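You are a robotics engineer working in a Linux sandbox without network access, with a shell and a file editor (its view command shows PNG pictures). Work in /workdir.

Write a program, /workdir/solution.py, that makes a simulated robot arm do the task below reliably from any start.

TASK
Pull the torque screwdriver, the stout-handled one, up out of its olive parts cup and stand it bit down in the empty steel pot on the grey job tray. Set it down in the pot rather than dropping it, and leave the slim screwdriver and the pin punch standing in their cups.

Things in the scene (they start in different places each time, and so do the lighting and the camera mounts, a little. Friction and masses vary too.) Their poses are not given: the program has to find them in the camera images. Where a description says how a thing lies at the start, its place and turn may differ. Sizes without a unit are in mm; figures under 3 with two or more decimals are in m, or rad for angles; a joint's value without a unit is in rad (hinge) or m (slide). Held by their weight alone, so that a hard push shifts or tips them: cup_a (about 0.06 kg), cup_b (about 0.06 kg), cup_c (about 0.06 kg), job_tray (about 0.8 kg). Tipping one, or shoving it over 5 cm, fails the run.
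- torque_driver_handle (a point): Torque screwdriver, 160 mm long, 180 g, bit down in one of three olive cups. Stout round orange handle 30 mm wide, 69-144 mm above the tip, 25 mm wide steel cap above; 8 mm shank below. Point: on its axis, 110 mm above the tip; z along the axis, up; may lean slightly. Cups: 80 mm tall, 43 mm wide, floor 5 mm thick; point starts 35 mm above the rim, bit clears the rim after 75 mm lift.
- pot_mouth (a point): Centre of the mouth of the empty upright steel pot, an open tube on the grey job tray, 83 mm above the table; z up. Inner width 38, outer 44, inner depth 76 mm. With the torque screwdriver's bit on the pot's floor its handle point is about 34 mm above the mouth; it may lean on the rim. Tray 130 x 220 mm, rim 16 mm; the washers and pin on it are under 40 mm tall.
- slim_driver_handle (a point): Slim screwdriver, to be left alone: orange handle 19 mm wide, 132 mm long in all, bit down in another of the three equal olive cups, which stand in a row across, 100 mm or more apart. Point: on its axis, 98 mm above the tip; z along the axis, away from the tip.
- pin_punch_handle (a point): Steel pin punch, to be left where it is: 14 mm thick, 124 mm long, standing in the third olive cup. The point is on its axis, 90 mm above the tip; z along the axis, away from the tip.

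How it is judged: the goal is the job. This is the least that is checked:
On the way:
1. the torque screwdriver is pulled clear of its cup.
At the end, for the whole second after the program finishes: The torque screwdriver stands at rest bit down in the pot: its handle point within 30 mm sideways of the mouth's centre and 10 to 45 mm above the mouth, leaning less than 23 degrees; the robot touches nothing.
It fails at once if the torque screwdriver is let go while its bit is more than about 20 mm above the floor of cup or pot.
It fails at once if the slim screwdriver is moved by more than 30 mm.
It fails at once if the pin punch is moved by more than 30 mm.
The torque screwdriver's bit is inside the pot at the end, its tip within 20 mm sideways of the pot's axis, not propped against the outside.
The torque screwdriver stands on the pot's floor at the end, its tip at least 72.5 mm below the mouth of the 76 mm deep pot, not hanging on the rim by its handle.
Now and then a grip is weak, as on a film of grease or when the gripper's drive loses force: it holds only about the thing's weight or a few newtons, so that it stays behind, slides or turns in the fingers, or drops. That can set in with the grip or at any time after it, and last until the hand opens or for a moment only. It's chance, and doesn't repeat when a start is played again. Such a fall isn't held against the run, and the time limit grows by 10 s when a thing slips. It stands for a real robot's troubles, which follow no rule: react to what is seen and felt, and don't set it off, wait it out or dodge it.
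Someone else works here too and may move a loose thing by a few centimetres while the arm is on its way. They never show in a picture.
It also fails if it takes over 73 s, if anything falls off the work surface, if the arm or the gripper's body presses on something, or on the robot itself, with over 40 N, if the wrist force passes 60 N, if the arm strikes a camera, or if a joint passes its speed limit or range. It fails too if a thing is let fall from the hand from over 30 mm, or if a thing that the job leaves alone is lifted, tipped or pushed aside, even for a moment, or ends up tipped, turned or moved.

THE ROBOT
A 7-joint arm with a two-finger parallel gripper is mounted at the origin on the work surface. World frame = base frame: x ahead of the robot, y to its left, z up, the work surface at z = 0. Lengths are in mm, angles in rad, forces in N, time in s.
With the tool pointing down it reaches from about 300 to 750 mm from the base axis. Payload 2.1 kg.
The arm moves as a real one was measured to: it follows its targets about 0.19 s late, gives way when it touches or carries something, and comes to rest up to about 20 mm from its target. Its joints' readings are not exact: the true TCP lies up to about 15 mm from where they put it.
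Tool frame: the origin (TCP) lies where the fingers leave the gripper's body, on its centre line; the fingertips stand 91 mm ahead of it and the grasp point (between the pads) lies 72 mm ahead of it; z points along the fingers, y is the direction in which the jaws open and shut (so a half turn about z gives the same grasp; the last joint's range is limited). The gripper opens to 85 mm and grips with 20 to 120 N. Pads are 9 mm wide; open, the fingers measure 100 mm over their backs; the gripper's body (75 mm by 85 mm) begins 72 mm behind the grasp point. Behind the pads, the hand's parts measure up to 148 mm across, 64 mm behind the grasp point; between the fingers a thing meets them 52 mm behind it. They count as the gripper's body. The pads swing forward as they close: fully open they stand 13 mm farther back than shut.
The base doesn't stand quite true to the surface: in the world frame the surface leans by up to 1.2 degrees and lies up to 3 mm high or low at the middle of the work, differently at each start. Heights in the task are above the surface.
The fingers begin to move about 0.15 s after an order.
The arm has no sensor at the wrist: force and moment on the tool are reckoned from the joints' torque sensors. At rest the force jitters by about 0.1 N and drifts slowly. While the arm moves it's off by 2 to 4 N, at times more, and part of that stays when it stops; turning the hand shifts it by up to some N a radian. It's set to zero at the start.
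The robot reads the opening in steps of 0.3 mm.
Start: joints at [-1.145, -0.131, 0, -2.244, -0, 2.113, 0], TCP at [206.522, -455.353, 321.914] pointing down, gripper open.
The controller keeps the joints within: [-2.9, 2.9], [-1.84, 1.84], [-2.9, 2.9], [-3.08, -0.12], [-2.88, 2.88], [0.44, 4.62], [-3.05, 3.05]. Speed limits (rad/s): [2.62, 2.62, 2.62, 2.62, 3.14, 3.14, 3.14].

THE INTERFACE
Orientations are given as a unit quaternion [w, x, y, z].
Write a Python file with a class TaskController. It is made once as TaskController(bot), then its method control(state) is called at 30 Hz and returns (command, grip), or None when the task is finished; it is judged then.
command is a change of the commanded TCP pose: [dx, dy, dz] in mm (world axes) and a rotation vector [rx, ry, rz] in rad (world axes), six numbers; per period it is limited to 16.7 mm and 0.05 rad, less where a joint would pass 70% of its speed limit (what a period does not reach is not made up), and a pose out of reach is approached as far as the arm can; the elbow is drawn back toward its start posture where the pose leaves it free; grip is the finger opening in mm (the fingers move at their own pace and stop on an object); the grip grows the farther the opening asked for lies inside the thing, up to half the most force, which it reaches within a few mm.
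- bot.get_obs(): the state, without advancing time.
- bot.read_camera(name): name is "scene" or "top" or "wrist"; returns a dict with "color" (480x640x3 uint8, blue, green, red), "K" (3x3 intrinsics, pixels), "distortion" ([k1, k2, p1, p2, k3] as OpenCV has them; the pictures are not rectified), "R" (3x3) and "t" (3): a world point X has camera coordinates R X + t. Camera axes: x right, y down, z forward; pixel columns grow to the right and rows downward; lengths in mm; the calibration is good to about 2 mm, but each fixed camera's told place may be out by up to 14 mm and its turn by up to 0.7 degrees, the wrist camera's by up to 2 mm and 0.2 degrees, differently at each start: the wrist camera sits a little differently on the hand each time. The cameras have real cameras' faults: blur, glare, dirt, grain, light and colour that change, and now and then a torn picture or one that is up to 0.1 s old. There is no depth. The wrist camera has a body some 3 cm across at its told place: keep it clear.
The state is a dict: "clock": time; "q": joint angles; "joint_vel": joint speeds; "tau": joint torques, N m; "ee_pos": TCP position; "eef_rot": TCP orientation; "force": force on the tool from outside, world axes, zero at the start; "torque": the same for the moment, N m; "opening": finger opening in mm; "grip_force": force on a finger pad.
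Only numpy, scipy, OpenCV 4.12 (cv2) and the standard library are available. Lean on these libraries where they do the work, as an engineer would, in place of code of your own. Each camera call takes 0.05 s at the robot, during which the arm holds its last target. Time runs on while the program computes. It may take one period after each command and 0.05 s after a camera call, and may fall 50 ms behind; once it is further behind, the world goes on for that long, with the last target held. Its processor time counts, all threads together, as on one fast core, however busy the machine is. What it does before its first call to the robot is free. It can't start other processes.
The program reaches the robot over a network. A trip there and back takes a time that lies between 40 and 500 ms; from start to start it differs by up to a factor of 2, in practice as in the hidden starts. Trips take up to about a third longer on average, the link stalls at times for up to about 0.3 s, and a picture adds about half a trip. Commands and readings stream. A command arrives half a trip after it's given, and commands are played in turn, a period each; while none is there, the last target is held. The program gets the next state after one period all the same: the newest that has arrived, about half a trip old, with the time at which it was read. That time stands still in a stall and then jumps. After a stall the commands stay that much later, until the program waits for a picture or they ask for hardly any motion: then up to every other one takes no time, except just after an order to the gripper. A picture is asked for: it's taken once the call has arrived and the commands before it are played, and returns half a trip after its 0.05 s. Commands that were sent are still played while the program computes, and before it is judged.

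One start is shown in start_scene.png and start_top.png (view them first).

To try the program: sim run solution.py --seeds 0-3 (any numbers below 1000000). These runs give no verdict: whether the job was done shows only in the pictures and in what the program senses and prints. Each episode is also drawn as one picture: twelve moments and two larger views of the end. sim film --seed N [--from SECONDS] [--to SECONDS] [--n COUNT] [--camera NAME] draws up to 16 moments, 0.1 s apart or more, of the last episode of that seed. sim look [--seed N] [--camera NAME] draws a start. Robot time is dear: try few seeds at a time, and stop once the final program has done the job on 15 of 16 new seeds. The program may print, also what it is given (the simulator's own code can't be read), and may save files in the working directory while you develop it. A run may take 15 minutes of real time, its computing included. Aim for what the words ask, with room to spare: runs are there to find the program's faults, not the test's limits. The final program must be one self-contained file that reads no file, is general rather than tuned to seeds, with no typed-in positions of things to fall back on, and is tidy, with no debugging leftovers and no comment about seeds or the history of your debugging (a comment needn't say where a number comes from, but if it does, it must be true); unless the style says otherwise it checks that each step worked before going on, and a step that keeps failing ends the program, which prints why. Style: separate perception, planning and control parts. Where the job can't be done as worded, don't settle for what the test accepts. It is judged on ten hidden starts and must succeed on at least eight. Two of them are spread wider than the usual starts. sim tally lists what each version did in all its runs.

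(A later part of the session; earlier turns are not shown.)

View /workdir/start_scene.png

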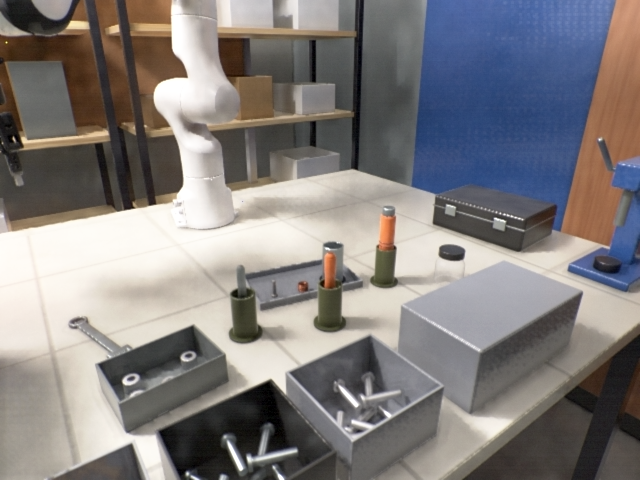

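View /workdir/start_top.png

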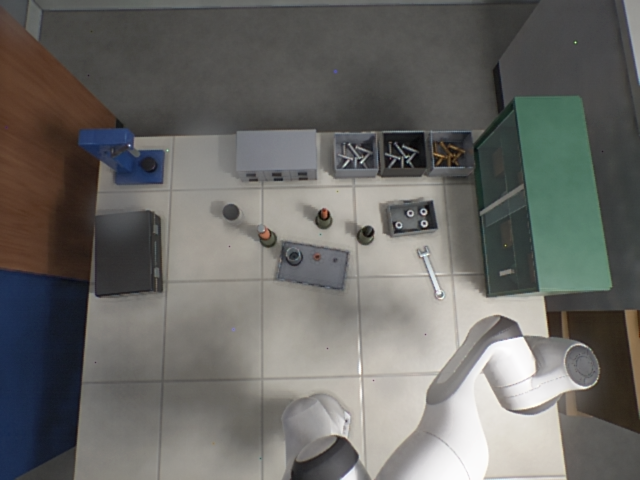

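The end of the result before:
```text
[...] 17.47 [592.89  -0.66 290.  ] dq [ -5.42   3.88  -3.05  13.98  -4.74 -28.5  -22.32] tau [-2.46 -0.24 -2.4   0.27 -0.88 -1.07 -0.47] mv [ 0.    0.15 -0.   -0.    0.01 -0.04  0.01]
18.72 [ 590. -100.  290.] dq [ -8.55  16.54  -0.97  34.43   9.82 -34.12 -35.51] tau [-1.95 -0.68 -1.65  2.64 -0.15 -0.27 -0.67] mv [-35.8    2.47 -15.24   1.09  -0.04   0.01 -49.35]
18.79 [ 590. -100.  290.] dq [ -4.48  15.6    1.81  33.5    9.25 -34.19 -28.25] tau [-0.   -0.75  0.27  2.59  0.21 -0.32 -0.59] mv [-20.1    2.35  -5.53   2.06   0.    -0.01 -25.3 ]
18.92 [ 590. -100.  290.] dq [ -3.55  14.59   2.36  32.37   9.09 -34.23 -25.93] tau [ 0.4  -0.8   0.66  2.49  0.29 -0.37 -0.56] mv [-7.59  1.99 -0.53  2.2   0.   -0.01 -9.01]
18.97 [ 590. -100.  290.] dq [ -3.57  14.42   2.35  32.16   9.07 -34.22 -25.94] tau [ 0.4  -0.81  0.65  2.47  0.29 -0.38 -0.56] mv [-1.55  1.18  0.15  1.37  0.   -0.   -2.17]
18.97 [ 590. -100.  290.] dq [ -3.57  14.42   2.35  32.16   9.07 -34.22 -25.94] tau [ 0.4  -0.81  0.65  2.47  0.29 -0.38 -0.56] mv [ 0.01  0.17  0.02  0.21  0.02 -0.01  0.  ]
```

```bash
cd /workdir; cat > solution.py <<'E'
"""Move the torque screwdriver from its cup into the steel pot.

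Perception fits the known shapes of the screwdriver and the pot to pictures,
control turns hand poses into command streams, and planning strings the steps
together and checks each of them. Lengths are in mm, angles in rad.
"""
from dataclasses import dataclass
from functools import cached_property

import cv2
import numpy as np
from scipy import ndimage
from scipy.optimize import least_squares
from scipy.spatial.transform import Rotation

UP = np.array([0.0, 0.0, 1.0])

# The screwdriver: heights above its tip, and radii.
HANDLE_LOW, HANDLE_HIGH, CAP_HIGH = 69.0, 144.0, 160.0
HANDLE_RADIUS, CAP_RADIUS = 15.0, 12.5
GRIP_HEIGHT = 119.0

# Cups and pot: heights above the table.
CUP_FLOOR, CUP_RIM = 5.0, 80.0
POT_RIM, POT_DEPTH = 83.0, 76.0
POT_WALL_RADIUS = 20.5
TALLEST_OTHER_TOOL = 137.0

# The hand.
GRASP_POINT = np.array([0.0, 0.0, 72.0])
RATE = 30


class Failure(Exception):
    """A step kept failing; the message says why."""


def unit(v):
    return v / np.linalg.norm(v, axis=-1, keepdims=True)


def sideways(v):
    return float(np.linalg.norm(v[:2]))


def across(axis):
    """Two unit vectors at right angles to the axis and to each other."""
    first = unit(np.cross(axis, np.eye(3)[np.argmin(np.abs(axis))]))
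    return first, np.cross(axis, first)


def turn_onto(a, b):
    """The smallest rotation that takes direction a to direction b."""
    return Rotation.align_vectors([b], [a])[0]


@dataclass
class Pose:
    pos: np.ndarray
    rot: Rotation

    @classmethod
    def placing(cls, local, world, rot):
        """The pose with rotation rot that puts a local point at a world point."""
        return cls(world - rot.apply(local), rot)

    def point(self, local):
        return self.pos + self.rot.apply(local)

    def shifted(self, offset):
        return Pose(self.pos + offset, self.rot)

    def inv(self):
        return Pose(-self.rot.inv().apply(self.pos), self.rot.inv())

    def __mul__(self, other):
        return Pose(self.point(other.pos), self.rot * other.rot)


@dataclass
class Driver:
    """The screwdriver: its point at GRIP_HEIGHT and its axis, tip to cap."""
    grip: np.ndarray
    axis: np.ndarray

    def at(self, height):
        return self.grip + (height - GRIP_HEIGHT) * self.axis

    def moved(self, pose):
        return Driver(pose.point(self.grip), pose.rot.apply(self.axis))


# ---------------------------------------------------------------- perception

class View:
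    """A rectified, white-balanced picture and the camera's pose."""

    def __init__(self, shot):
        self.K, self.R, self.t = shot["K"], shot["R"], shot["t"]
        self.eye = -self.R.T @ self.t
        self.pose = Pose(self.eye, Rotation.from_matrix(self.R.T))
        image = cv2.undistort(shot["color"], self.K, shot["distortion"]).astype(np.float32)
        few = image[::8, ::8].reshape(-1, 3)
        light = few.sum(axis=1)
        white = np.median(few[light >= np.percentile(light, 60)], axis=0)
        self.bgr = cv2.GaussianBlur(image * (160 / np.maximum(white, 1)), (0, 0), 0.6)

    @cached_property
    def grey(self):
        return cv2.transform(self.bgr, np.full((1, 3), 1 / 3))

    @cached_property
    def contrast(self):
        """Brightness and redness, the two channels in which edges are sought."""
        return cv2.transform(self.bgr, np.array([[1 / 3, 1 / 3, 1 / 3], [0, -1.5, 1.5]]))

    @cached_property
    def orange(self):
        b, g, r = cv2.split(cv2.GaussianBlur(self.bgr, (0, 0), 0.6))
        return (r - np.maximum(g, b)) / (r + 25)

    def project(self, points):
        pixels = (points @ self.R.T + self.t) @ self.K.T
        return pixels[..., :2] / np.maximum(pixels[..., 2:], 1.0)

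    def rays(self, pixels):
        pixels = np.concatenate([pixels, np.ones_like(pixels[..., :1])], axis=-1)
        return unit(pixels @ np.linalg.inv(self.K).T @ self.R)

    def on_level(self, pixels, z):
        rays = self.rays(pixels)
        return self.eye + rays * (z - self.eye[2]) / rays[..., 2:]


def sample(image, pixels):
    """Interpolate an image at a two-dimensional array of pixel positions."""
    return cv2.remap(image, pixels.astype(np.float32), None, cv2.INTER_LINEAR,
                     borderMode=cv2.BORDER_REPLICATE)


@dataclass
class Blob:
    centre: np.ndarray
    area: int
    mask: np.ndarray


def orange_blobs(view, level, least_area):
    count, labels, stats, centres = cv2.connectedComponentsWithStats(
        (view.orange > level).astype(np.uint8))
    large = [i for i in range(1, count) if stats[i, cv2.CC_STAT_AREA] >= least_area]
    return [Blob(centres[i], stats[i, cv2.CC_STAT_AREA], (labels == i).view(np.uint8))
            for i in large]


def locate_roughly(scene, top):
    """Places of orange things at handle height in both fixed cameras, likeliest first."""
    side_area = 2 * HANDLE_RADIUS * (HANDLE_HIGH + CUP_FLOOR - CUP_RIM)
    from_above = [top.rays(blob.centre) for blob in orange_blobs(top, 0.13, 6)]
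    found = []
    for blob in orange_blobs(scene, 0.2, 60):
        ray = scene.rays(blob.centre)
        for down in from_above:
            (near, far), *_ = np.linalg.lstsq(np.c_[ray, -down], top.eye - scene.eye, rcond=None)
            a, b = scene.eye + near * ray, top.eye + far * down
            place = (a + b) / 2
            gap, rise = np.linalg.norm(a - b), place[2] - GRIP_HEIGHT
            if gap < 50 and abs(rise) < 55 and 280 < sideways(place) < 800 and place[0] > 0:
                size = blob.area * (near / scene.K[0, 0]) ** 2 / side_area
                found.append(((gap / 25) ** 2 + (rise / 25) ** 2 + (np.log(size) / 0.2) ** 2, place))
    return [place for _, place in sorted(found, key=lambda item: item[0])]


def match_silhouette(view, blob, guesses):
    """The guess whose orange silhouette, slid onto the blob, overlaps it best."""
    angles = np.linspace(0, 2 * np.pi, 20, endpoint=False)[:, None]
    best = (0.0, None)
    for guess in guesses:
        e1, e2 = across(guess.axis)
        circle = np.cos(angles) * e1 + np.sin(angles) * e2
        handle, cap = (
            cv2.convexHull(view.project(np.vstack([guess.at(h) + radius * circle for h in ends]))
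                           .astype(np.float32))[:, 0]
            for radius, ends in ((HANDLE_RADIUS, (HANDLE_LOW + 1, HANDLE_HIGH - 1)),
                                 (CAP_RADIUS, (HANDLE_HIGH, CAP_HIGH))))
        corner = np.floor(handle.min(axis=0))
        size = (handle.max(axis=0) - corner + 2).astype(int)
        if size.max() > 480:
            continue
        shape = np.zeros(size[::-1], np.uint8)
        cv2.fillConvexPoly(shape, (16 * (handle - corner)).astype(np.int32), 1, shift=4)
        if (view.eye - guess.at(HANDLE_HIGH)) @ guess.axis > 0:
            cv2.fillConvexPoly(shape, (16 * (cap - corner)).astype(np.int32), 0, shift=4)
        m = cv2.moments(shape)
        if m["m00"] < 10:
            continue
        slid = np.round(blob.centre - np.array([m["m10"], m["m01"]]) / m["m00"])
        under = cv2.warpAffine(blob.mask, np.c_[np.eye(2), -slid], tuple(size), flags=cv2.INTER_NEAREST)
        both = np.count_nonzero(under & shape)
        overlap = both / (m["m00"] + blob.area - both)
        if overlap > best[0]:
            ray = view.rays(view.project(guess.grip) + slid - corner)
            best = overlap, Driver(view.eye + ray * np.linalg.norm(guess.grip - view.eye), guess.axis)
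    return best


# Arcs that show as edges: height, radius, span in degrees from the side that faces the camera, points.
ARCS = [(HANDLE_HIGH, CAP_RADIUS, -60, 60, 12),
        (CAP_HIGH, CAP_RADIUS, -70, 70, 10),
        (CAP_HIGH, CAP_RADIUS, 100, 260, 14)]


def outline(driver, eye):
    """Points on the screwdriver's visible edges, and the edges' directions."""
    to_eye = eye - driver.grip
    to_eye -= (to_eye @ driver.axis) * driver.axis
    near = unit(to_eye)
    side = np.cross(driver.axis, near)
    graze = np.arccos(min(HANDLE_RADIUS / np.linalg.norm(to_eye), 0.99))
    points, tangents = [], []
    for angle in (graze, -graze):
        heights = np.linspace(HANDLE_LOW + 15, HANDLE_HIGH - 6, 14)[:, None]
        points.append(driver.at(heights) + HANDLE_RADIUS * (np.cos(angle) * near + np.sin(angle) * side))
        tangents.append(np.tile(driver.axis, (len(heights), 1)))
    for height, radius, start, stop, count in ARCS:
        angles = np.radians(np.linspace(start, stop, count))[:, None]
        points.append(driver.at(height) + radius * (np.cos(angles) * near + np.sin(angles) * side))
        tangents.append(np.cos(angles) * side - np.sin(angles) * near)
    return np.vstack(points), np.vstack(tangents)


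def nearest_edges(view, points, tangents, reach):
    """Edge pixels within reach of the points, their normals, and which were found."""
    pixels = view.project(points)
    along = unit(view.project(points + 0.1 * tangents) - pixels + 1e-9)
    normals = np.c_[along[:, 1], -along[:, 0]]
    steps = np.arange(-reach - 0.5, reach + 0.51, 0.5)
    lines = pixels[:, None] + steps[:, None] * normals[:, None]
    profile = sum(sample(view.contrast, lines + k * along[:, None]) for k in (-1, 0, 1)) / 3
    slope = np.linalg.norm(profile[:, 2:] - profile[:, :-2], axis=2)
    steps = steps[1:-1]
    peak = np.argmax(slope * np.exp(-0.5 * (steps / reach) ** 2), axis=1)
    inner = np.clip(peak, 1, len(steps) - 2)
    left, middle, right = (slope[np.arange(len(peak)), inner + k] for k in (-1, 0, 1))
    fraction = np.clip((left - right) / np.minimum(left - 2 * middle + right, -1e-6), -2, 2)
    offsets = steps[inner] + 0.25 * fraction
    return pixels + offsets[:, None] * normals, normals, (peak == inner) & (middle > 3)


def fit_driver(view, guess):
    """Fit the screwdriver's outline to the edges; also returns the share that fits."""
    e1, e2 = across(guess.axis)

    def varied(x):
        return Driver(guess.grip + x[:3], unit(guess.axis + (x[3] * e1 + x[4] * e2) / 100))

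    def misfit(x):
        pixels = view.project(outline(varied(x), view.eye)[0])
        return np.r_[np.sum((pixels - edges) * normals, axis=1)[found], x / 15]

    x = np.zeros(5)
    for reach in (5, 3, 2):
        edges, normals, found = nearest_edges(view, *outline(varied(x), view.eye), reach)
        x = least_squares(misfit, x, loss="cauchy", f_scale=0.5, max_nfev=8).x
    return varied(x), np.mean(np.abs(misfit(x)[:-5]) < 0.9) * np.mean(found) if found.any() else 0.0


def find_driver(view, guesses_for):
    """The screwdriver in a wrist picture, or None; guesses_for(blob) lists likely poses."""
    matches = []
    for level in (0.17, 0.09):
        matches += [match_silhouette(view, blob, guesses_for(blob))
                    for blob in orange_blobs(view, level, 250)]
        overlap, guess = max(matches, key=lambda match: match[0], default=(0.0, None))
        if overlap > 0.8:
            break
    if overlap < 0.6:
        return None
    driver, share = fit_driver(view, guess)
    print('   drv', round(overlap, 2), round(share, 2), driver.grip.round(1), (driver.axis * 57.3).round(1))
    return driver if share > 0.6 else None


def find_standing(view, near, within):
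    """The screwdriver standing in a cup or the pot near a given place."""
    leans = np.linspace(-0.2, 0.2, 5)

    def guesses_for(blob):
        if sideways(view.on_level(blob.centre, near[2]) - near) > within:
            return []
        return [Driver(view.on_level(blob.centre, near[2] + rise), unit(np.array([x, y, 1])))
                for rise in (-12, 0, 12) for x in leans for y in leans]

    return find_driver(view, guesses_for)


def find_held(view, expected, hand):
    """The screwdriver between the fingers, allowing for its having slid or turned."""
    pivot, jaw_axis = hand.point(GRASP_POINT), hand.rot.apply([0, 1, 0])
    guesses = []
    for angle in np.linspace(-0.24, 0.24, 7):
        turn = Rotation.from_rotvec(angle * jaw_axis)
        for slide in range(-8, 57, 8):
            guesses.append(Driver(pivot + turn.apply(expected.at(GRIP_HEIGHT - slide) - pivot),
                                  turn.apply(expected.axis)))

    def guesses_for(blob):
        middle = (HANDLE_LOW + HANDLE_HIGH) / 2
        return [g for g in guesses if np.linalg.norm(view.project(g.at(middle)) - blob.centre) < 35]

    return find_driver(view, guesses_for)


def ring_candidates(view, near, within):
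    """Centres of thin bright rings of the pot's size at the height of its mouth."""
    cell = 1.5
    span = np.arange(-within - 30, within + 30, cell)
    x, y = np.meshgrid(near[0] + span, near[1] + span)
    grid = np.dstack([x, y, np.full_like(x, near[2])])
    plan = np.log(sample(view.grey, view.project(grid)) + 20)

    def shifted(image, offset):
        return cv2.warpAffine(image, np.c_[np.eye(2), -offset / cell], image.shape[::-1])

    radii = POT_WALL_RADIUS * np.array([0.94, 1.0, 1.06])
    votes = np.zeros((len(radii),) + plan.shape, np.float32)
    for angle in np.arange(12) * np.pi / 12:
        d = np.array([np.cos(angle), np.sin(angle)])
        ridge = np.clip((plan - np.maximum(shifted(plan, 3.5 * d), shifted(plan, -3.5 * d))) / 0.12, 0, 1)
        for vote, radius in zip(votes, radii):
            vote += (shifted(ridge, radius * d) + shifted(ridge, -radius * d)) / 24
    score = votes.max(axis=0)
    peaks = (score == cv2.dilate(score, np.ones((15, 15)))) & (score > 0.2)
    return grid[peaks][np.argsort(-score[peaks])[:4]]


def fit_ring(view, guess, height_slack):
    """Fit the pot's rim in 3D; also returns the share of the rim that fits."""
    angles = np.linspace(0, 2 * np.pi, 72, endpoint=False)
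    spokes = np.c_[np.cos(angles), np.sin(angles), np.zeros_like(angles)]

    def misfit(centre):
        radii = np.linalg.norm(view.on_level(crest, centre[2]) - centre, axis=1)
        return np.r_[(radii - POT_WALL_RADIUS)[found], (centre[2] - guess[2]) / height_slack]

    centre = guess
    for reach in (4, 2.5):
        radii = POT_WALL_RADIUS + np.arange(-reach - 3, reach + 3.01, 0.25)
        profile = sample(view.grey, view.project(centre + radii[:, None] * spokes[:, None]))
        ridge = profile[:, 12:-12] - np.maximum(profile[:, :-24], profile[:, 24:])
        ridge = ndimage.gaussian_filter1d(ridge, 1.5, axis=1)
        peak = ridge.argmax(axis=1)
        found = (ridge.max(axis=1) > 3) & (peak > 0) & (peak < ridge.shape[1] - 1)
        crest = view.project(centre + radii[12 + peak][:, None] * spokes)
        centre = least_squares(misfit, centre, loss="cauchy", f_scale=0.5, max_nfev=15).x
    return centre, np.count_nonzero(np.abs(misfit(centre)[:-1]) < 0.8) / len(angles)


def find_pot(view, near, within, least_share, height_slack=40.0):
    """The centre of the pot's mouth, or None."""
    fits = [fit_ring(view, guess, height_slack) for guess in ring_candidates(view, near, within)]
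    fits = [fit for fit in fits if abs(fit[0][2] - near[2]) < 25]
    centre, share = max(fits, key=lambda fit: fit[1], default=(None, 0.0))
    print('   pot', [(c.round(1), round(s, 2)) for c, s in fits[:2]])
    return centre if share >= least_share else None


# ------------------------------------------------------------------- control

class Arm:
    """Motion primitives. Each is a generator that yields one command per period."""

    def __init__(self, bot):
        self.bot = bot
        self.state = bot.get_obs()
        self.heading_for = self.pose
        self.grip = self.state["opening"]
        self.trip = 0.5

    @property
    def pose(self):
        return Pose(np.array(self.state["ee_pos"]), Rotation.from_quat(np.roll(self.state["eef_rot"], -1)))

    def look(self, camera):
        before = self.state["clock"]
        shot = self.bot.read_camera(camera)
        self.state = self.bot.get_obs()
        self.trip += 0.5 * (np.clip((self.state["clock"] - before) / 1.5, 0.1, 0.6) - self.trip)
        return View(shot)

    def wait(self, seconds):
        for _ in range(round(seconds * RATE)):
            yield np.zeros(6)

    def glide(self, goal, speed=300.0, stop=None):
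        """Send a smooth straight move. Returns False if stop() cut it short."""
        start = self.heading_for
        shift, turn = goal.pos - start.pos, (goal.rot * start.rot.inv()).as_rotvec()
        length, angle = np.linalg.norm(shift), np.linalg.norm(turn)
        seconds = max(1.5 * length / speed, np.sqrt(length / 200), 1.5 * angle / 0.9, 0.1)
        u = np.linspace(0, 1, int(np.ceil(seconds * RATE)) + 1)
        u = u * u * (3 - 2 * u)
        for share, step in zip(u[1:], np.diff(u)):
            if stop and stop():
                return False
            self.heading_for = Pose(start.pos + share * shift, Rotation.from_rotvec(share * turn) * start.rot)
            yield step * np.r_[shift, turn]
        return True

    def rest(self):
        """Wait until the commands sent have been played and the arm is still."""
        yield from self.wait(self.trip + 0.25)
        trail = []
        for _ in range(2 * RATE):
            trail.append((self.state["clock"], self.pose.point(GRASP_POINT)))
            older = [p for t, p in trail if t <= trail[-1][0] - 0.13]
            if older and np.linalg.norm(older[-1] - trail[-1][1]) < 0.4:
                return
            yield np.zeros(6)

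    def trim(self, goal, local, tolerance, rounds=5):
        """From rest, work off the sticking of the joints until a hand point is in place."""
        target = goal.point(local)
        for _ in range(rounds):
            here = self.pose
            error = target - here.point(local)
            askew = (goal.rot * here.rot.inv()).magnitude() > 0.04
            print('   trim', round(self.state['clock'], 2), error.round(1), np.degrees((goal.rot * here.rot.inv()).as_rotvec()).round(1))
            if sideways(error) < tolerance and abs(error[2]) < 2 * tolerance and not askew:
                break
            self.heading_for = here
            yield from self.glide(Pose.placing(local, target, goal.rot if askew else here.rot), 80)
            yield from self.rest()
        self.heading_for = self.pose
        return sideways(target - self.pose.point(local))

    def set_fingers(self, opening):
        """Order an opening and wait until the fingers have stopped."""
        self.grip = opening
        yield from self.wait(self.trip + 0.25)
        trail = []
        for _ in range(2 * RATE):
            trail.append((self.state["clock"], self.state["opening"]))
            older = [o for t, o in trail if t <= trail[-1][0] - 0.13]
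            if older and abs(older[-1] - trail[-1][1]) < 0.4:
                return
            yield np.zeros(6)


# ------------------------------------------------------------------ planning

POINTING_DOWN = Rotation.from_euler("x", np.pi)
OPEN, SHUT = 64.0, 12.0


class Job:
    def __init__(self, arm):
        self.arm = arm

    def hand_in(self, view):
        return view.pose * self.mount.inv()

    def run(self):
        arm = self.arm
        places = locate_roughly(arm.look("scene"), arm.look("top"))
        print(np.round(places))
        near = np.r_[places[0][:2], GRIP_HEIGHT + CUP_FLOOR]
        arm.grip = OPEN
        yield from arm.glide(Pose(np.r_[near[0] - 30, near[1], 340], POINTING_DOWN), 400)
        yield from arm.rest()
        view = arm.look("wrist")
        self.mount = arm.pose.inv() * view.pose
        driver = find_standing(view, near, 80)
        pot = find_pot(view, np.r_[view.eye[:2], POT_RIM], 300, 0.55)
        yield from arm.glide(Pose.placing(GRASP_POINT, driver.grip + 85 * UP, POINTING_DOWN))
        yield from arm.rest()
        view = arm.look("wrist")
        driver = find_standing(view, driver.grip, 80)
        find_pot(view, pot, 30, 0.5)
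        arm.heading_for = arm.pose
        rot = turn_onto(UP, driver.axis) * POINTING_DOWN
        yield from arm.glide(Pose.placing(GRASP_POINT, driver.at(GRIP_HEIGHT + 8), rot), 150)
        yield from arm.rest()
        driver = find_standing(arm.look("wrist"), driver.grip, 40)
        rot = turn_onto(UP, driver.axis) * POINTING_DOWN
        yield from arm.trim(Pose.placing(GRASP_POINT, driver.grip, rot), GRASP_POINT, 1.3)
        view = arm.look("wrist")
        driver = find_standing(view, driver.grip, 40)
        held = driver.moved(self.hand_in(view).inv()); print('before', held)
        yield from arm.set_fingers(SHUT)
        print('shut', arm.state['opening'], arm.state['grip_force'], arm.pose.pos, arm.state['force'])

        def look_held():
            view = arm.look("wrist")
            hand = self.hand_in(view)
            d = find_held(view, held.moved(hand), hand)
            h = d.moved(hand.inv()) if d else held
            print('held', round(arm.state['clock'], 2), h.grip.round(1), (h.axis * 57.3).round(1), arm.state['opening'], arm.state['grip_force'], arm.state['force'].round(1), arm.pose.pos.round(1))
            return view, h
        view, held = look_held()
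        yield from arm.glide(arm.heading_for.shifted(130 * UP))
        yield from arm.rest()
        view, held = look_held()
        arm.look('scene')
        rot = turn_onto(POINTING_DOWN.apply(held.axis), UP) * POINTING_DOWN
        yield from arm.glide(Pose.placing(held.at(0), pot + 70 * UP, rot))
        yield from arm.rest()
        view, held = look_held()
        pot = find_pot(view, pot, 70, 0.4)
        for h in (20, -57):
            arm.heading_for = arm.pose
            goal = Pose.placing(held.at(0), pot + h * UP, rot)
            yield from arm.glide(goal, 100)
            yield from arm.rest()
            yield from arm.trim(goal, held.at(HANDLE_LOW), 1.3 if h < 0 else 5)
            view, held = look_held()
            find_pot(view, pot, 15, 0.3)
        for i in range(3):
            yield from arm.glide(arm.heading_for.shifted(-(18 if i == 0 else 6) * UP), 40)
            yield from arm.rest()
            view, held = look_held()
            print('tip', held.moved(arm.pose).at(0) - pot)
            find_pot(view, pot, 15, 0.3)
        yield from arm.glide(arm.heading_for.shifted(8 * UP), 40)
        yield from arm.set_fingers(OPEN)
        view = arm.look('wrist')
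        find_standing(view, pot + 43 * UP, 40); find_pot(view, pot, 15, 0.3)
        yield from arm.glide(arm.heading_for.shifted(90 * UP))
        yield from arm.rest()
        view = arm.look('wrist')
        find_standing(view, pot + 43 * UP, 40); find_pot(view, pot, 15, 0.3)


class TaskController:
    def __init__(self, bot):
        self.arm = Arm(bot)
        self.steps = Job(self.arm).run()

    def control(self, state):
        self.arm.state = state
        try:
            return next(self.steps), self.arm.grip
        except StopIteration:
            return None
        except Failure as reason:
            print("Stopped:", reason)
            return None
E
cat > dev/tail.py <<'E'

import pickle as _pk, os as _os, traceback as _tb
_TC=TaskController
class _Bot:
    def __init__(s,b): s.b=b; s.pics=[]
    def get_obs(s): return s.b.get_obs()
    def read_camera(s,n):
        im=s.b.read_camera(n); s.pics.append(dict(im,name=n,st=s.b.get_obs())); return im
class TaskController(_TC):
    def __init__(s,bot):
        s._b=_Bot(bot); s._log=[]; super().__init__(s._b)
    def control(s,st):
        try: r=super().control(st)
        except Exception: print(_tb.format_exc()); r=None
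        s._log.append(dict(st,cmd=r))
        if r is None or (st['clock']>71 and not hasattr(s,'_d')):
            s._d=1
            n=f"data/{TAG}_{int(abs(s._b.pics[0]['t'][0]*100))%100000}.pkl"
            _pk.dump((s._log,s._b.pics),open(n,'wb')); print('saved',n)
        return r
E
cat > dev/go.sh <<'E'
#!/bin/bash
# go.sh tag seeds [extra]
cd /workdir; (cat solution.py; [ -n "$3" ] && cat $3; echo "TAG='$1'"; cat dev/tail.py) > dev/logged.py; sim run dev/logged.py --seeds $2
E
chmod +x dev/go.sh
python3 - <<'E'
import pickle,numpy as np,time
from solution import *
for n in (0,1):
    p=pickle.load(open(f'data/p1_{n}.pkl','rb'))[1]
    print(locate_roughly(View(p[0]),View(p[1])))
    for q in p[2:7]:
        t=time.time();v=View(q); find_standing(v,np.array([620,0,124.]),200); t1=time.time();find_pot(v,np.r_[v.eye[:2],83],300,.5); print(t1-t,time.time()-t1)
E
```

```text
[array([623.28290103,  84.27607602,  97.8636718 ]), array([621.66341486, 166.86479602,  95.01353337])]
   drv 0.86 0.78 [669.7  62.7 108.3] [-2.9  1.9 57.2]
   pot [(array([570.2, -27.9,  79.9]), np.float64(0.94)), (array([662.8, 133.8,  72.4]), np.float64(0.21))]
0.11080121994018555 0.09413790702819824
   drv 0.9 0.94 [664.6  55.8 111.4] [ 3.7  0.4 57.2]
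   pot [(array([569.3, -27. ,  87.2]), np.float64(1.0)), (array([694.8, 323.5,  84.3]), np.float64(0.22))]
0.08593177795410156 0.07202482223510742
   drv 0.89 0.69 [661.3  58.  115.7] [ 5.6  0.3 57. ]
   pot [(array([568.2, -25.3,  86.9]), np.float64(0.97)), (array([739.8, 288.9,  64.8]), np.float64(0.31))]
0.0849449634552002 0.0736839771270752
   drv 0.86 0.83 [653.7  58.9 124.1] [ 1.   1.5 57.3]
   pot [(array([567.5, -25.8,  83.4]), np.float64(1.0)), (array([800.1, 179.8,  67.7]), np.float64(0.28))]
0.08546972274780273 0.0720515251159668
   drv 0.92 0.92 [656.2  62.9 118.1] [ 0.4  1.7 57.3]
   pot [(array([566.5, -25.5,  82.3]), np.float64(0.75)), (array([736.9, -19.1, 105.3]), np.float64(0.29))]
0.0854654312133789 0.0716252326965332
[array([582.90393883, -52.44624373, 110.60632618]), array([641.51259208,  13.16328598, 108.4446225 ])]
   drv 0.83 0.89 [592.5 -63.2 119. ] [ 2.4  0.2 57.2]
   pot [(array([474.1, 142.9,  83.3]), np.float64(1.0)), (array([616.9, 116.5, 101.8]), np.float64(0.24))]
0.10831665992736816 0.08969354629516602
   drv 0.88 0.92 [593.2 -64.2 122.7] [-0.2 -1.3 57.3]
   pot [(array([475.1, 145. ,  82.5]), np.float64(1.0))]
0.0702054500579834 0.07344508171081543
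   drv 0.87 0.91 [591.6 -62.3 125. ] [-0.8 -1.  57.3]
   pot [(array([473.4, 146.6,  82.6]), np.float64(1.0)), (array([752.7, 267.3,  92.3]), np.float64(0.21))]
0.05017447471618652 0.07668423652648926
   drv 0.8 0.84 [591.6 -62.2 114.6] [ 4.2 -3.7 57. ]
   pot [(array([472.6, 146.9,  80.9]), np.float64(0.97)), (array([ 839.7, -307.2,   59.5]), np.float64(0.32))]
0.12451529502868652 0.07334589958190918
   drv 0.82 0.89 [591.8 -59.3 114.9] [ 2.   2.1 57.2]
   pot [(array([472.1, 146.2,  80.5]), np.float64(0.62)), (array([ 786.6, -405.4,  104.6]), np.float64(0.32))]
0.11686968803405762 0.07977151870727539
```

```bash
cd /workdir; dev/go.sh a 1-3
```

```text
seed 1: ran (12.95 s, 0.38 s of it while the program computed)
  peaks (forces smoothed over 0.04 s; joint_speed as a share of its limit): {'wrist_N': 1.14, 'joint_speed': 0.23}
  printed:
    [[623.  84.  98.]
     [622. 167.  95.]]
       drv 0.91 0.91 [655.6  57.5 122.1] [ 1.4  0.9 57.3]
       pot [(array([568.3, -26.8,  84.4]), np.float64(1.0)), (array([ 827.2, -176.7,   62.9]), np.float64(0.31))]
       drv 0.86 0.92 [652.4  58.5 121.6] [ 2.5  1.6 57.2]
       pot [(array([566.6, -25.9,  83.9]), np.float64(1.0)), (array([578.2, -69.4,  69. ]), np.float64(0.26))]
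       drv 0.89 0.55 [650.2  59.7 130.9] [ 0.   1.1 57.3]
    Traceback (most recent call last):
      File "/workdir/dev/logged.py", line 561, in control
        try: r=super().control(st)
               ~~~~~~~~~~~~~~~^^^^
      File "/workdir/dev/logged.py", line 542, in control
        return next(self.steps), self.arm.grip
               ~~~~^^^^^^^^^^^^
      File "/workdir/dev/logged.py", line 485, in run
        rot = turn_onto(UP, driver.axis) * POINTING_DOWN
                            ^^^^^^^^^^^
    AttributeError: 'NoneType' object has no attribute 'axis'
    
    saved data/a_30476.pkl
seed 2: ran (44.46 s, 0.94 s of it while the program computed)
  peaks (forces smoothed over 0.04 s; joint_speed as a share of its limit): {'wrist_N': 48.69, 'joint_speed': 0.21}
  printed:
    [[583. -52. 111.]
     [642.  13. 108.]]
       drv 0.85 0.89 [590.2 -62.1 118.9] [ 3.5  0.  57.2]
       pot [(array([473.6, 144.6,  81.9]), np.float64(1.0))]
       drv 0.85 0.88 [589.  -60.7 120.9] [ 1.9  0.5 57.3]
       pot [(array([472.1, 147.2,  79.7]), np.float64(0.97)), (array([434.3, 131.9,  85.2]), np.float64(0.32))]
       drv 0.81 0.78 [588.7 -59.3 120.3] [ 4.9  1.  57.1]
       trim 9.12 [-2.3  0.9 -8.6] [-0.8  2.7 -0.2]
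       trim 10.43 [-1.2 -0.6 -1.6] [-0.3  1.8 -0.7]
       trim 11.35 [-0.7  1.  -0.7] [ 0.   1.7 -0.6]
       drv 0.8 0.81 [587.6 -59.2 124.3] [ 1.2  0.6 57.3]
    before Driver(grip=array([-1.8948162 , -1.31132541, 68.79340858]), axis=array([-0.03499881,  0.0088893 , -0.99934782]))
    shut 27.456 59.050458301008675 [593.96871336 -59.04896886 193.26838363] [-0.02034984  0.09765164  0.93948479]
       drv 0.86 0.7 [588.6 -59.6 128.3] [-0.9  0.3 57.3]
    held 13.48 [-1.8 -0.8 65.1] [ -4.1   1.  -57.1] 27.456 59.055190101921156 [-0.2  0.   1.4] [594.  -58.8 193.3]
       drv 0.81 0.58 [594.9 -60.9 235.6] [ 9.   1.2 56.6]
    held 15.65 [-1.8 -0.8 65.1] [ -4.1   1.  -57.1] 27.456 58.707021916139865 [-0.4  1.3 -2.3] [597.  -60.5 319.2]
       drv 0.79 0.8 [482.9 142.2 258.6] [ 6.3  1.8 56.9]
    held 19.26 [-1.  -0.8 72.2] [  1.4   0.2 -57.3] 27.456 58.72041153290379 [ 0.2  2.  -0.8] [490.2 143.9 330.4]
       pot [(array([475.2, 145.9,  81.8]), np.float64(0.81)), (array([470.8, 183.7, 106.8]), np.float64(0.24))]
       trim 20.77 [10.   4.1 -3.7] [ 0.5 -0.9 -0.1]
       trim 21.88 [5.8 1.2 1.5] [ 0.3 -0.7 -0.1]
       trim 22.96 [-1.5 -0.7  0. ] [ 0.2 -0.4 -0. ]
       drv 0.84 0.83 [487.6 148.3 222.9] [ 3.3  0.8 57.2]
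    held 23.55 [-2.  -0.7 69.6] [ -1.2   0.3 -57.3] 27.456 58.7217433625122 [-1.1 -0.6 -1.5] [495.1 149.  292.1]
       pot [(array([474.1, 146.4,  84.4]), np.float64(0.67)), (array([463.6, 171.4,  91.1]), np.float64(0.11))]
       trim 25.6 [-10.3  -2.7 -58.4] [-0.2  0.9 -0. ]
       trim 27.98 [ 4.8  1.1 60.3] [-0.1 -0.2  0.2]
       trim 29.9 [-4.  -1.6  3.7] [-0.4  0.9  0.1]
       trim 31.03 [-2.6 -1.2  0.2] [-0.4  0.8  0.1]
       trim 32.0 [-2.1 -1.1 -0.5] [-0.4  0.7  0.1]
       drv 0.73 0.41 [472.3 146.9 149.5] [25.9  2.2 51.1]
    held 33.47 [-2.  -0.7 69.6] [ -1.2   0.3 -57.3] 26.136000000000003 60.870108583926594 [ 0.   0.8 -2.3] [487.4 147.7 213.5]
       pot []
       drv 0.73 0.38 [461.6 143.8 140. ] [26.7  2.3 50.6]
    held 35.53 [-2.  -0.7 69.6] [ -1.2   0.3 -57.3] 26.136000000000003 60.87250490806582 [-0.1  0.8 -2. ] [478.6 145.  204.1]
    tip [-11.00378148  -2.69386624 -65.78263703]
       pot []
       drv 0.73 0.39 [461.  143.7 131. ] [22.7  2.  52.6]
    held 37.24 [-2.  -0.7 69.6] [ -1.2   0.3 -57.3] 26.136000000000003 60.876052167523085 [-1.4  0.4 -1. ] [478.5 144.9 197.5]
    tip [-11.16512357  -2.75516251 -72.30789698]
       pot [(array([501.5, 142.3,  86.8]), np.float64(0.18))]
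       drv 0.74 0.44 [463.  143.9 129.4] [27.1  2.6 50.4]
    held 38.94 [-2.  -0.7 69.6] [ -1.2   0.3 -57.3] 26.136000000000003 60.87587121346132 [-0.7  0.1 -1.1] [478.6 145.  192. ]
    tip [-10.94872713  -2.71100279 -77.86416248]
       pot [(array([499.3, 142.5,  84.4]), np.float64(0.17))]
       pot [(array([499.4, 173.7,  75.6]), np.float64(0.14)), (array([446.3, 143.3,  88.1]), np.float64(0.18))]
       pot []
    saved data/a_26848.pkl
seed 3: ran (7.5 s, 0.2 s of it while the program computed)
  peaks (forces smoothed over 0.04 s; joint_speed as a share of its limit): {'wrist_N': 1.26, 'joint_speed': 0.19}
  printed:
    [[571. -91. 101.]
     [547. -86.  89.]
     [612. 108.  91.]]
       drv 0.86 0.59 [585.1 -97.1 131. ] [ 5.3  1.1 57. ]
       pot [(array([443.5, 118.7,  75. ]), np.float64(0.6)), (array([584.5, -98.4,  64.9]), np.float64(0.29))]
    Traceback (most recent call last):
      File "/workdir/dev/logged.py", line 561, in control
        try: r=super().control(st)
               ~~~~~~~~~~~~~~~^^^^
      File "/workdir/dev/logged.py", line 542, in control
        return next(self.steps), self.arm.grip
               ~~~~^^^^^^^^^^^^
      File "/workdir/dev/logged.py", line 475, in run
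        yield from arm.glide(Pose.placing(GRASP_POINT, driver.grip + 85 * UP, POINTING_DOWN))
                                                       ^^^^^^^^^^^
    AttributeError: 'NoneType' object has no attribute 'grip'
    
    saved data/a_27586.pkl
seed 1 drawn, picture: /workdir/pics/film_6_1.png
seed 2 drawn, picture: /workdir/pics/film_6_2.png
seed 3 drawn, picture: /workdir/pics/film_6_3.png
3 run
```

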